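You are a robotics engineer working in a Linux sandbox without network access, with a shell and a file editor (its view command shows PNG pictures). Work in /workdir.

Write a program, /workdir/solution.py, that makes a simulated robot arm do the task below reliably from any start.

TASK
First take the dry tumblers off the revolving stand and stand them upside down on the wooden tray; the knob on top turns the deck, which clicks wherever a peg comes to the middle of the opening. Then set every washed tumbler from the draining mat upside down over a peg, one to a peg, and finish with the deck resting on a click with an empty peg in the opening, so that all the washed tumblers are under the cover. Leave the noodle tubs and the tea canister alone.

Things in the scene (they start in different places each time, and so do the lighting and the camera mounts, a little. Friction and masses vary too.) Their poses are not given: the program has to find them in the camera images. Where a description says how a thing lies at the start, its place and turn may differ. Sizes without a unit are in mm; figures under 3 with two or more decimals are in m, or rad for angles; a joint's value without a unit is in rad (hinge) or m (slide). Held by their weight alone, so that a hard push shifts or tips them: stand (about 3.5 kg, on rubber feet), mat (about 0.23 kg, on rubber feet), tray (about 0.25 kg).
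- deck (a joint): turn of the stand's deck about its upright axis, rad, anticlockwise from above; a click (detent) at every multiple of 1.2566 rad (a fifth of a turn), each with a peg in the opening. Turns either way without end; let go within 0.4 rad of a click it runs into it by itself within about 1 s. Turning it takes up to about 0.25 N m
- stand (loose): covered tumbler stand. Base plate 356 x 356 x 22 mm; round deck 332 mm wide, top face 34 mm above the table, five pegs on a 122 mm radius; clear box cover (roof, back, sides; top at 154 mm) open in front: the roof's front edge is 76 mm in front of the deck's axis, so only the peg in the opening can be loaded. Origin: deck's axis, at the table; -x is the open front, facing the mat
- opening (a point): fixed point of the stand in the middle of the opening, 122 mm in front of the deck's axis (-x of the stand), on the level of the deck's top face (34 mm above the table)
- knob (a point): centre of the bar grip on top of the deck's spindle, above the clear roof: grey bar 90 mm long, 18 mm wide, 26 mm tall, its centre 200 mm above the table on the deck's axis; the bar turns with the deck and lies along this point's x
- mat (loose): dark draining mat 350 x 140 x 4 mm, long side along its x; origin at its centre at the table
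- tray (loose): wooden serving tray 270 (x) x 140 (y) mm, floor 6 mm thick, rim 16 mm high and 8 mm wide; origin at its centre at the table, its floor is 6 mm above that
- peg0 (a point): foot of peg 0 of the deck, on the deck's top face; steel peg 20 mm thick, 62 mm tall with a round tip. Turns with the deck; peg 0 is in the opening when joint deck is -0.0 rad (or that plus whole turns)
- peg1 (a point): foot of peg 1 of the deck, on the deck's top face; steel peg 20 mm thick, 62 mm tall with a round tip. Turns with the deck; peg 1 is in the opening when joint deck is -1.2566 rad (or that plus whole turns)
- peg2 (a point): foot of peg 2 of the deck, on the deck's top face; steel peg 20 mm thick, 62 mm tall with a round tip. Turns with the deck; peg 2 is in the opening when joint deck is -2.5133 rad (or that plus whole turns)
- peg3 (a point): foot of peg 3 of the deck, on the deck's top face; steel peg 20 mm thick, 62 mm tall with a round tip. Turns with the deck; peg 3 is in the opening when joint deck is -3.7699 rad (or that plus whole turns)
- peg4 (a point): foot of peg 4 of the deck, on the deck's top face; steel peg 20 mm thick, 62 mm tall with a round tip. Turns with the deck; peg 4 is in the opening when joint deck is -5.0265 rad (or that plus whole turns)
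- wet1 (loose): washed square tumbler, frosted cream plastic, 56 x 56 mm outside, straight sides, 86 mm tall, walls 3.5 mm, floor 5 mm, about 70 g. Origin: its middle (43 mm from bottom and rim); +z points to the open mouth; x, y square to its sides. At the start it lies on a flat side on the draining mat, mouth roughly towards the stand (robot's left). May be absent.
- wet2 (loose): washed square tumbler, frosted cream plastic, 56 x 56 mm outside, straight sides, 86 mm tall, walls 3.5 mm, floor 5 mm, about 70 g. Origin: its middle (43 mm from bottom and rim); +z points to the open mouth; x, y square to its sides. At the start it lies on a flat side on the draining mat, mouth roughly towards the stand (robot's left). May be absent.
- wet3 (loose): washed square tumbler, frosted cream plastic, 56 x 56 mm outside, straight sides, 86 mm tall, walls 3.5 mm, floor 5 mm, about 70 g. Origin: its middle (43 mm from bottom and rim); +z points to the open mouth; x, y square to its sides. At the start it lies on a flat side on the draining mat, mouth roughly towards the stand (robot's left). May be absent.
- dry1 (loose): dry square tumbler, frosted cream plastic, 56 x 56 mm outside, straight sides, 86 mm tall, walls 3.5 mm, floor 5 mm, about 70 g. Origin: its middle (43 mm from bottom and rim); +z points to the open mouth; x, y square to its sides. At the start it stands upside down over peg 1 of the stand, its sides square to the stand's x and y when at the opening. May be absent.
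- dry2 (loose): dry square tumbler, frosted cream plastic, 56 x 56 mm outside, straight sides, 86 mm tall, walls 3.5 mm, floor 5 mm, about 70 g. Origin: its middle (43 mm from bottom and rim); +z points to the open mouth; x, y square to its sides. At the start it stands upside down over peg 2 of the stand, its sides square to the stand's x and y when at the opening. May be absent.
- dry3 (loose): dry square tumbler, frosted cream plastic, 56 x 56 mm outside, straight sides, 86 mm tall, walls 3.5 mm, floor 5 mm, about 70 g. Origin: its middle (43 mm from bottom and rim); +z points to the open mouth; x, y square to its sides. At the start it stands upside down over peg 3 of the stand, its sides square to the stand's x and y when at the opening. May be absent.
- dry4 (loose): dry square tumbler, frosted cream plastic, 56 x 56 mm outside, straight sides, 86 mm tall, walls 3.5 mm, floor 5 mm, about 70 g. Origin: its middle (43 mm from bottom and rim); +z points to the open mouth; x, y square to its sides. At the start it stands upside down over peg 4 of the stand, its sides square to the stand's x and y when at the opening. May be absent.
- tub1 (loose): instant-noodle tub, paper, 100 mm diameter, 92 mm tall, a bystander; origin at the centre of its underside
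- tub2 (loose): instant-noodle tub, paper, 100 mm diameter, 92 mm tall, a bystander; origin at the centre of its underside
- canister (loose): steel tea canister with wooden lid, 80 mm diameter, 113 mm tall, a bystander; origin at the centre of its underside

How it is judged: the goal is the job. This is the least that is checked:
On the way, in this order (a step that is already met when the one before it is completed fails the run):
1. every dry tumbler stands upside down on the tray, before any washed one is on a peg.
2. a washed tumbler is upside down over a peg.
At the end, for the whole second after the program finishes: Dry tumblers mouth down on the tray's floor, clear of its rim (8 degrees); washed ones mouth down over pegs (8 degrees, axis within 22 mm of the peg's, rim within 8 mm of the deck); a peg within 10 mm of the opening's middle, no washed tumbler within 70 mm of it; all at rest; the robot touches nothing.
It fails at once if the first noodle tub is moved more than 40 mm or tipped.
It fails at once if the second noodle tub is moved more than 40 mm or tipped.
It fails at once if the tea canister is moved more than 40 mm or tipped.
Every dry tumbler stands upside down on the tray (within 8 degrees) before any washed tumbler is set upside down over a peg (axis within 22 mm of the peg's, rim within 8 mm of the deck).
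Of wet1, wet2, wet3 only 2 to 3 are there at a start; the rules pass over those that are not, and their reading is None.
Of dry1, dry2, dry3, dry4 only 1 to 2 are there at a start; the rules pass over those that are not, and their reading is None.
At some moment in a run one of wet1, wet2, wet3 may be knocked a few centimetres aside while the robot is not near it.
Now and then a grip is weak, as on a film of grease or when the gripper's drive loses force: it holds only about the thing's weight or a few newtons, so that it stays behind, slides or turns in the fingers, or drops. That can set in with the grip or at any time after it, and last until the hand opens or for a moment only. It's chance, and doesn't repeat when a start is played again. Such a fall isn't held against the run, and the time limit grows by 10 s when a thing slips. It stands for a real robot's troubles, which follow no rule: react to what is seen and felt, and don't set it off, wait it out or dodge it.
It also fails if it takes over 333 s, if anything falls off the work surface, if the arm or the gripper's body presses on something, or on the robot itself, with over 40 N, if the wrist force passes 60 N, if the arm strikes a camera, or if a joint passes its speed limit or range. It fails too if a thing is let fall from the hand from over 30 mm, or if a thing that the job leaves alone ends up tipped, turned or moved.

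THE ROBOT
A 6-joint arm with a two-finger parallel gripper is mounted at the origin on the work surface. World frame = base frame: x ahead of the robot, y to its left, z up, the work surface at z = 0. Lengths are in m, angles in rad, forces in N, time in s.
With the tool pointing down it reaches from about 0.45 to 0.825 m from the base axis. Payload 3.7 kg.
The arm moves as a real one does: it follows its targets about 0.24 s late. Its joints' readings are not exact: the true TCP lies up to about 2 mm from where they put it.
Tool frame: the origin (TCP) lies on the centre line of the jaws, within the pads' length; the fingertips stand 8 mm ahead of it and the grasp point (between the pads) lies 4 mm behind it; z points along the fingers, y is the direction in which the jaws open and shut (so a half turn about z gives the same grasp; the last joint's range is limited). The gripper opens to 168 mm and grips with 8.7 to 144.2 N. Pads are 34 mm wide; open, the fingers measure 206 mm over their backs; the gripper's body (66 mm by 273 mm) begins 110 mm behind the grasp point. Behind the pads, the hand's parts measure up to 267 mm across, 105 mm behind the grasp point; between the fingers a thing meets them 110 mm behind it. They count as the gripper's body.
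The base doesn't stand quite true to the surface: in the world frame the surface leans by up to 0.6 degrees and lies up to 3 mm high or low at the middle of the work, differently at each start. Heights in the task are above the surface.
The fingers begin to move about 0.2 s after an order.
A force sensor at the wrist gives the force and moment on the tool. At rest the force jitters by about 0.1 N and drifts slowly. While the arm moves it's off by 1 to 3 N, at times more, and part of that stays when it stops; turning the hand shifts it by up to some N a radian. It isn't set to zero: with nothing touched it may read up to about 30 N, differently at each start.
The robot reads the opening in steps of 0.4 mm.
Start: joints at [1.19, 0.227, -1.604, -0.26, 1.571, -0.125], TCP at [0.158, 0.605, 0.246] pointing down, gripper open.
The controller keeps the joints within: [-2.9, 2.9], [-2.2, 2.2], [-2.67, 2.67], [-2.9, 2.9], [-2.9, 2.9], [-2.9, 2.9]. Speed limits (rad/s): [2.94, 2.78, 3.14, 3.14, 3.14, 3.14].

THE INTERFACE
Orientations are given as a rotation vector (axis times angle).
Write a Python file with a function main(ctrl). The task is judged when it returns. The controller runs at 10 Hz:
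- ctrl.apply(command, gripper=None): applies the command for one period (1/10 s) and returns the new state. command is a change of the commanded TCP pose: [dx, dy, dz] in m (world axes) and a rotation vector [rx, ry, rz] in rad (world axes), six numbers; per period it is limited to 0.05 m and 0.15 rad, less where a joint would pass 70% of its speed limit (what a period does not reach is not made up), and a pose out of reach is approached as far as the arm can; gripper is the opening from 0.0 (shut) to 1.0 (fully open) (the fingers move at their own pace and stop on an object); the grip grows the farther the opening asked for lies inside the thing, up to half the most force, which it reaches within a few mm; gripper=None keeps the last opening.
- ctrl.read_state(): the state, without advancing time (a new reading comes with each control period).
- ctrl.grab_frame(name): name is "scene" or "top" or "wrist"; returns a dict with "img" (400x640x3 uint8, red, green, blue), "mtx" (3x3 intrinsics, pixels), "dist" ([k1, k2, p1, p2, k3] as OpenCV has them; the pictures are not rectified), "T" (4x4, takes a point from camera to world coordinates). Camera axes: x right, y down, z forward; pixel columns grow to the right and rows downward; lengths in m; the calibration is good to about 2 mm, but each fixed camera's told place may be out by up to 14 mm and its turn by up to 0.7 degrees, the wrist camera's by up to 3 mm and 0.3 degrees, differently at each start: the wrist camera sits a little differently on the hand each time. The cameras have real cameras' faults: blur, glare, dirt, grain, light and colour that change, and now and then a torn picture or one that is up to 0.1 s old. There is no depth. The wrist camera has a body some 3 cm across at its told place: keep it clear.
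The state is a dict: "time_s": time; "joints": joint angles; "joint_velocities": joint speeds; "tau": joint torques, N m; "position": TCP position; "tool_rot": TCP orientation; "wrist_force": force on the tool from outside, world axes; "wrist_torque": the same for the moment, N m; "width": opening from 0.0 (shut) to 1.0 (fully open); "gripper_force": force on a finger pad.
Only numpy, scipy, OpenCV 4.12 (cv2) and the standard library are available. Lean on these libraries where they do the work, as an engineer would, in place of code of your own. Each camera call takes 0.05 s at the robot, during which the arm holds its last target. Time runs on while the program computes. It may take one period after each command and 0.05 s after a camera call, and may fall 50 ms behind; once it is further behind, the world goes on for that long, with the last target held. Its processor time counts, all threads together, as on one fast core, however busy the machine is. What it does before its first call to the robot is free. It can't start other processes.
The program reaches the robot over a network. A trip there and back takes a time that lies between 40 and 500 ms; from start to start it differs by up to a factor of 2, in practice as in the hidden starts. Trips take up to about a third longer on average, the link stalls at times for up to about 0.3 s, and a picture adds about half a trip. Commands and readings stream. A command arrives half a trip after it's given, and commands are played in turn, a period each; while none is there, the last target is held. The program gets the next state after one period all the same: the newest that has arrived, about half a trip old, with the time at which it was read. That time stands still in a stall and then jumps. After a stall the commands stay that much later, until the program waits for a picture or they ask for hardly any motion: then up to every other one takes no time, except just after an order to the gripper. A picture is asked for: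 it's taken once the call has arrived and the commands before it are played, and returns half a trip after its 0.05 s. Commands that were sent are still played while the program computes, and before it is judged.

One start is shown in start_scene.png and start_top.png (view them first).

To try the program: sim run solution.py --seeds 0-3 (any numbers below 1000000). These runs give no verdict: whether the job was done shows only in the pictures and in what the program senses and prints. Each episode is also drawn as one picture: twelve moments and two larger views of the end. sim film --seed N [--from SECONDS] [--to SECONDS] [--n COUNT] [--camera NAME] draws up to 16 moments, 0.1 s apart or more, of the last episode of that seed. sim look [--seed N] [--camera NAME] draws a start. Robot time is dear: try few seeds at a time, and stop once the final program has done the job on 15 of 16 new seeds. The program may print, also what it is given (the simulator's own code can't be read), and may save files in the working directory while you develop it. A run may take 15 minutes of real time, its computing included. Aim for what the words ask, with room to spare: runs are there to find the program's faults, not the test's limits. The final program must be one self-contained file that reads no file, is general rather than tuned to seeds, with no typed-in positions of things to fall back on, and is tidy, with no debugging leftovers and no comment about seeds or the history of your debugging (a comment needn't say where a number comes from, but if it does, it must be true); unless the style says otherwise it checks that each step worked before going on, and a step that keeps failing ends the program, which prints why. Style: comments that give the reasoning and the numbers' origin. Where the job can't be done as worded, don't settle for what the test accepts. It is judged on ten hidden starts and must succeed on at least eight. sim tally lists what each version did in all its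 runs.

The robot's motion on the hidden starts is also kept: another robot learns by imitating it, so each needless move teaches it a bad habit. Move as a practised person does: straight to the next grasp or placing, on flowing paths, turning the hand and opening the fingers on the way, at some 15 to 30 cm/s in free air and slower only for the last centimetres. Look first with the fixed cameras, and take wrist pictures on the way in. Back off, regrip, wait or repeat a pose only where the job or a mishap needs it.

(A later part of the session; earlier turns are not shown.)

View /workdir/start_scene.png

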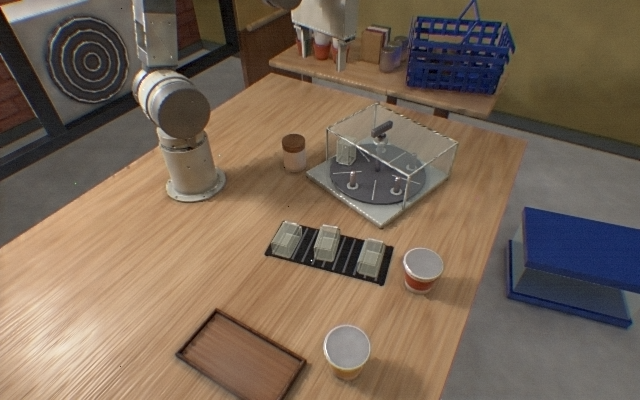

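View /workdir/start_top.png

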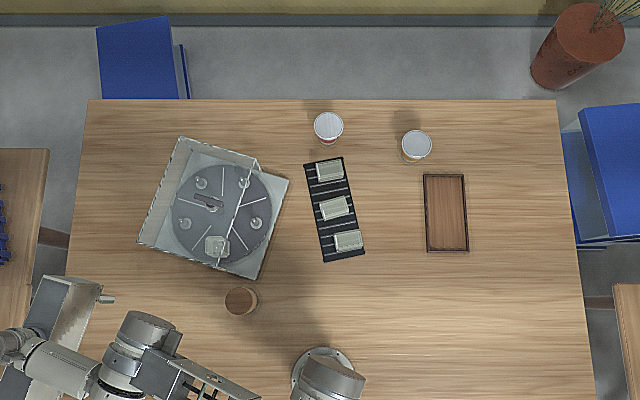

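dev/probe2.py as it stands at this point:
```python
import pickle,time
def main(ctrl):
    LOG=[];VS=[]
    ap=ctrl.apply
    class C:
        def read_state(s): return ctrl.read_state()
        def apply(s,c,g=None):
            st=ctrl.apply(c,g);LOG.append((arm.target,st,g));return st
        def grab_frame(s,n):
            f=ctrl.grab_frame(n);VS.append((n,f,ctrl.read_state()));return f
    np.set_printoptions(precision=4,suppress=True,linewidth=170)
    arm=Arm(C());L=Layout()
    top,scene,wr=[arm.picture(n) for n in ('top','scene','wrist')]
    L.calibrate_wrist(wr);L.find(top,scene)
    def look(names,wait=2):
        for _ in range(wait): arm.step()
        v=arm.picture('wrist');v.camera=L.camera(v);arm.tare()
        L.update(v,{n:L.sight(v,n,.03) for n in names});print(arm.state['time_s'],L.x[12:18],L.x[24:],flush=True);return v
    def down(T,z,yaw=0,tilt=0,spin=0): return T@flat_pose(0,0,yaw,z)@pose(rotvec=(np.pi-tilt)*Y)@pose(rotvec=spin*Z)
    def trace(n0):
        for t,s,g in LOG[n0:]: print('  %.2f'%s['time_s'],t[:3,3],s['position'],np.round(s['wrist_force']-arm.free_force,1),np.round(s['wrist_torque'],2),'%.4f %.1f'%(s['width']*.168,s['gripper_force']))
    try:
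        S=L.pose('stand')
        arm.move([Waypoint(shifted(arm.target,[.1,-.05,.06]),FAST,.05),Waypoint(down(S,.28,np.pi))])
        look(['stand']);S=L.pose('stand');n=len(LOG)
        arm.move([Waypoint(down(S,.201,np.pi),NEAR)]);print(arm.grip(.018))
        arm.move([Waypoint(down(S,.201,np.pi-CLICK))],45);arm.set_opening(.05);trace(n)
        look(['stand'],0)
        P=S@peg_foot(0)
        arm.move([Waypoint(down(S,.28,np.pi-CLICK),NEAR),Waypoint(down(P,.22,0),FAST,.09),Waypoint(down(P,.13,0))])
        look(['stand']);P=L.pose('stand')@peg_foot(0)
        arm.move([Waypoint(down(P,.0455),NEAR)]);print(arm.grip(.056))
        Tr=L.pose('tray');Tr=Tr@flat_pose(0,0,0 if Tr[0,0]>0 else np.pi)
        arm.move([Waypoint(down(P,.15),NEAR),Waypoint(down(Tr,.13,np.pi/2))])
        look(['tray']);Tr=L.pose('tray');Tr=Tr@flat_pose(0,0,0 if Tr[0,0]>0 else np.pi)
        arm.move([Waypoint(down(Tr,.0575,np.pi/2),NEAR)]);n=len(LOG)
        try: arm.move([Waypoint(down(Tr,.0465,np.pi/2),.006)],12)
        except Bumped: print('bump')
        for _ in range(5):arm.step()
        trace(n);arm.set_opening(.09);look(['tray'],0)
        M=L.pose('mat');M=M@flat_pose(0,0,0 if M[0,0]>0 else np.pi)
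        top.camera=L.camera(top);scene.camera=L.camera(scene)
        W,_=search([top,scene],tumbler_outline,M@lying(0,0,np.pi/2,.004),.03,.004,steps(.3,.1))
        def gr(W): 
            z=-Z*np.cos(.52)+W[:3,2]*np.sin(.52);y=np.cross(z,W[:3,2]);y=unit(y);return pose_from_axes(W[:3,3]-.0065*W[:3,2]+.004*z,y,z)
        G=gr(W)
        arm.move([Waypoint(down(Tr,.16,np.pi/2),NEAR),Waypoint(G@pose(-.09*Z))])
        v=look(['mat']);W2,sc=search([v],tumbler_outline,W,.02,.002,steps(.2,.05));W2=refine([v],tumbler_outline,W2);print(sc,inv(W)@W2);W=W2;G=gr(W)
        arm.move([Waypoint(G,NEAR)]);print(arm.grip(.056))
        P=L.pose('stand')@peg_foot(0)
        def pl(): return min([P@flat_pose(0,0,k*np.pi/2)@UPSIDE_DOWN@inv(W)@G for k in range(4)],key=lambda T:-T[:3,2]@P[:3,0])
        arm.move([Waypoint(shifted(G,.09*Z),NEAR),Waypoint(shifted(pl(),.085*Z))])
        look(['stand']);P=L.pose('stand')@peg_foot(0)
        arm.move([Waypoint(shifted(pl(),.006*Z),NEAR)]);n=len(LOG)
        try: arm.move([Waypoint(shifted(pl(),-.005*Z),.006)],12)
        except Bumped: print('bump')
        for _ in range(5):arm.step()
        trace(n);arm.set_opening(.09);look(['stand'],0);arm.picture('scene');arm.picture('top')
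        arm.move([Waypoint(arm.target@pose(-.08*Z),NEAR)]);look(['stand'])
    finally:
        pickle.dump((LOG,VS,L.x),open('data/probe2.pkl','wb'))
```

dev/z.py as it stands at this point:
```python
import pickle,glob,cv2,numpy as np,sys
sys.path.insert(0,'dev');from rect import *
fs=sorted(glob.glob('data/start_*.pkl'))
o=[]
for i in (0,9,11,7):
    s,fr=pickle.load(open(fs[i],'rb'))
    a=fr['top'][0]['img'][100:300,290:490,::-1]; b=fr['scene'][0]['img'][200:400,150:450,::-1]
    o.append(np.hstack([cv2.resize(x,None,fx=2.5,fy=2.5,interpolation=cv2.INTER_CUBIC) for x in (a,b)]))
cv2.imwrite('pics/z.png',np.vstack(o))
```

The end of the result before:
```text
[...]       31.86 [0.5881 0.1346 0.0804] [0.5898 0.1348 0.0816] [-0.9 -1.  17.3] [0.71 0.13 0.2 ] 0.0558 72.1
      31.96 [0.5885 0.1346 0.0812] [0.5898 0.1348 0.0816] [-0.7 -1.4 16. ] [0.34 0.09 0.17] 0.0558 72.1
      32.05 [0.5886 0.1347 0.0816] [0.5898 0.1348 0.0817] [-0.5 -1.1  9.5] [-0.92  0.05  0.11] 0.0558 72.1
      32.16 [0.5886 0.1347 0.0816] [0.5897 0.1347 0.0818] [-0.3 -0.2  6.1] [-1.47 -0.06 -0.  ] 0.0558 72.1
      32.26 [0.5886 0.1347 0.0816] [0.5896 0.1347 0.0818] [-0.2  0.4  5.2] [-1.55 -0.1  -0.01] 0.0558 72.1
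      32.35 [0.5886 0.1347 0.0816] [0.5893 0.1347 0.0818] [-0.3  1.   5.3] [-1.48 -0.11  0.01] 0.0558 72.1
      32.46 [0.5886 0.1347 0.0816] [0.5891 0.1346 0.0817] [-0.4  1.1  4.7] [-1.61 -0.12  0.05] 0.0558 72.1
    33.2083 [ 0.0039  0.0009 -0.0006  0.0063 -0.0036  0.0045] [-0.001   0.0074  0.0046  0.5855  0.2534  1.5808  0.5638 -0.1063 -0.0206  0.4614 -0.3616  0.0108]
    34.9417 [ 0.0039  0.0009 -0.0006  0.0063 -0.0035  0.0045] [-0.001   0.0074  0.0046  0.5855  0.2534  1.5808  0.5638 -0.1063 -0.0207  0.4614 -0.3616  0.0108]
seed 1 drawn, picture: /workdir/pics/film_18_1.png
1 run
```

```bash
cd /workdir; cat > dev/t4.py <<'E'
import pickle,glob,time,sys
exec(open('dev/p1.py').read()+open('dev/p2.py').read()+open('dev/p3.py').read())
LOG,VS,x=pickle.load(open('data/probe2.pkl','rb'));L=Layout();L.x=x;o=[]
for n,f,s in VS[3:]:
    if n!='wrist':continue
    v=View(n,f,pose(s['position'],s['tool_rot']),s['width']*.168);v.camera=L.camera(v)
    print(np.round((inv(v.tool)@v.told)[:3,3],4))
    im=cv2.resize(f['img'][...,::-1],None,fx=1.5,fy=1.5,interpolation=cv2.INTER_CUBIC);im=cv2.convertScaleAbs(im,alpha=1.3)
    for m in MODELS:
        for u in v.project(transform(L.pose(m),MODELS[m].points)): cv2.circle(im,tuple(np.int32(np.round((u+.5)*1.5-.5))),0,(0,0,255),-1)
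    o.append(im[:450])
o+=[o[0]*0]*(len(o)%2)
cv2.imwrite('pics/z.png',np.vstack([np.hstack(o[k:k+2]) for k in range(0,8,2)]))
E
python3 dev/t4.py
```

View /workdir/pics/z.png

```text
[ 0.0872 -0.02   -0.2111]
[ 0.0867 -0.0194 -0.211 ]
[ 0.0864 -0.0199 -0.2181]
[ 0.0848 -0.0194 -0.211 ]
[ 0.0867 -0.0193 -0.211 ]
[ 0.0871 -0.0182 -0.2119]
[ 0.0862 -0.0202 -0.2118]
[ 0.0867 -0.0193 -0.211 ]
[ 0.0868 -0.0193 -0.2106]
```

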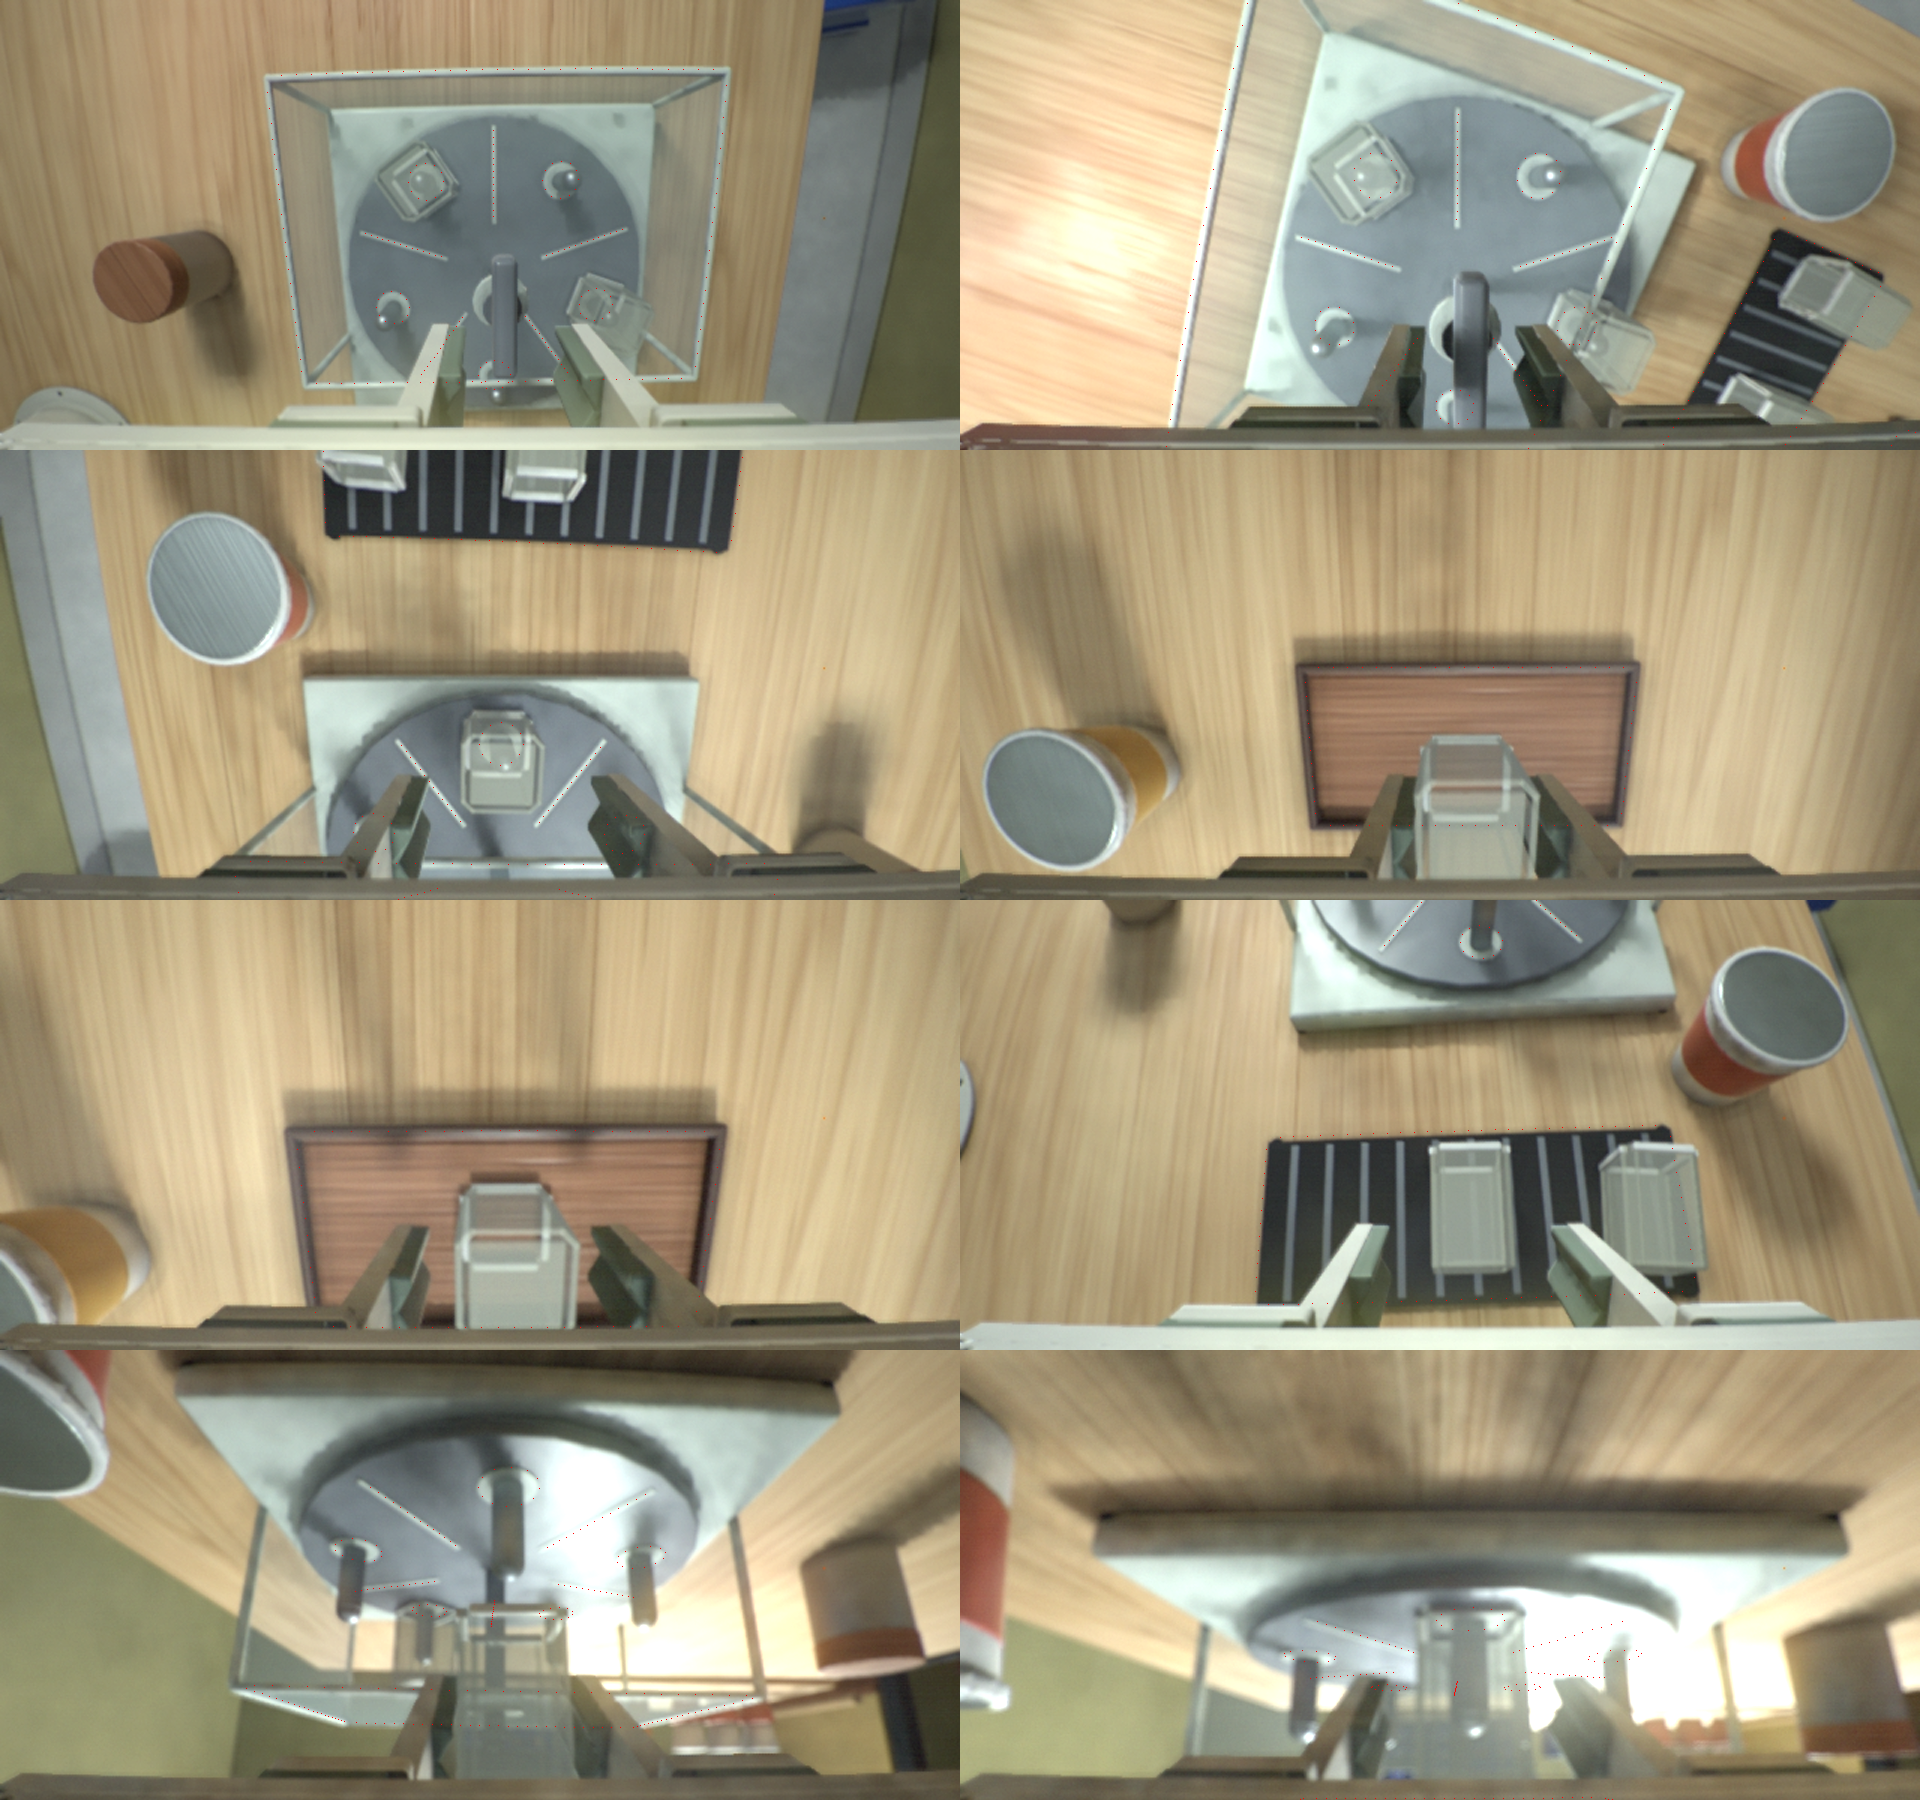

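```bash
cd /workdir; cat > dev/t5.py <<'E'
import pickle,glob,time,sys
exec(open('dev/p1.py').read()+open('dev/p2.py').read()+open('dev/p3.py').read())
LOG,VS,x=pickle.load(open('data/probe2.pkl','rb'));L=Layout();L.x=x;o=[]
W=[(n,f,s) for n,f,s in VS[3:] if n=='wrist']
for i,m,z in ((5,'mat',.004),(3,'tray',.016)):
    n,f,s=W[i];v=View(n,f,pose(s['position'],s['tool_rot']),s['width']*.168);v.camera=L.camera(v)
    a,b=np.meshgrid(np.arange(-.2,.2,.00025),np.arange(.09,-.09,-.00025))
    im=v.sample(f['img'][...,::-1].copy(),v.project(transform(L.pose(m),np.stack([a,b,a*0+z],-1))))
    o.append(im)
    if m=='mat':
        from scipy.signal import find_peaks
        p=im[120:400].mean((0,2));print(np.round(a[0,find_peaks(cv2.GaussianBlur(p,(0,0),4).ravel(),prominence=15)[0]]*1e3,1))
cv2.imwrite('pics/z.png',np.vstack(o))
E
python3 dev/t5.py
```

View /workdir/pics/z.png

```text
[-148.7 -118.7  -88.7  -58.7    1.3   61.5   91.5]
```

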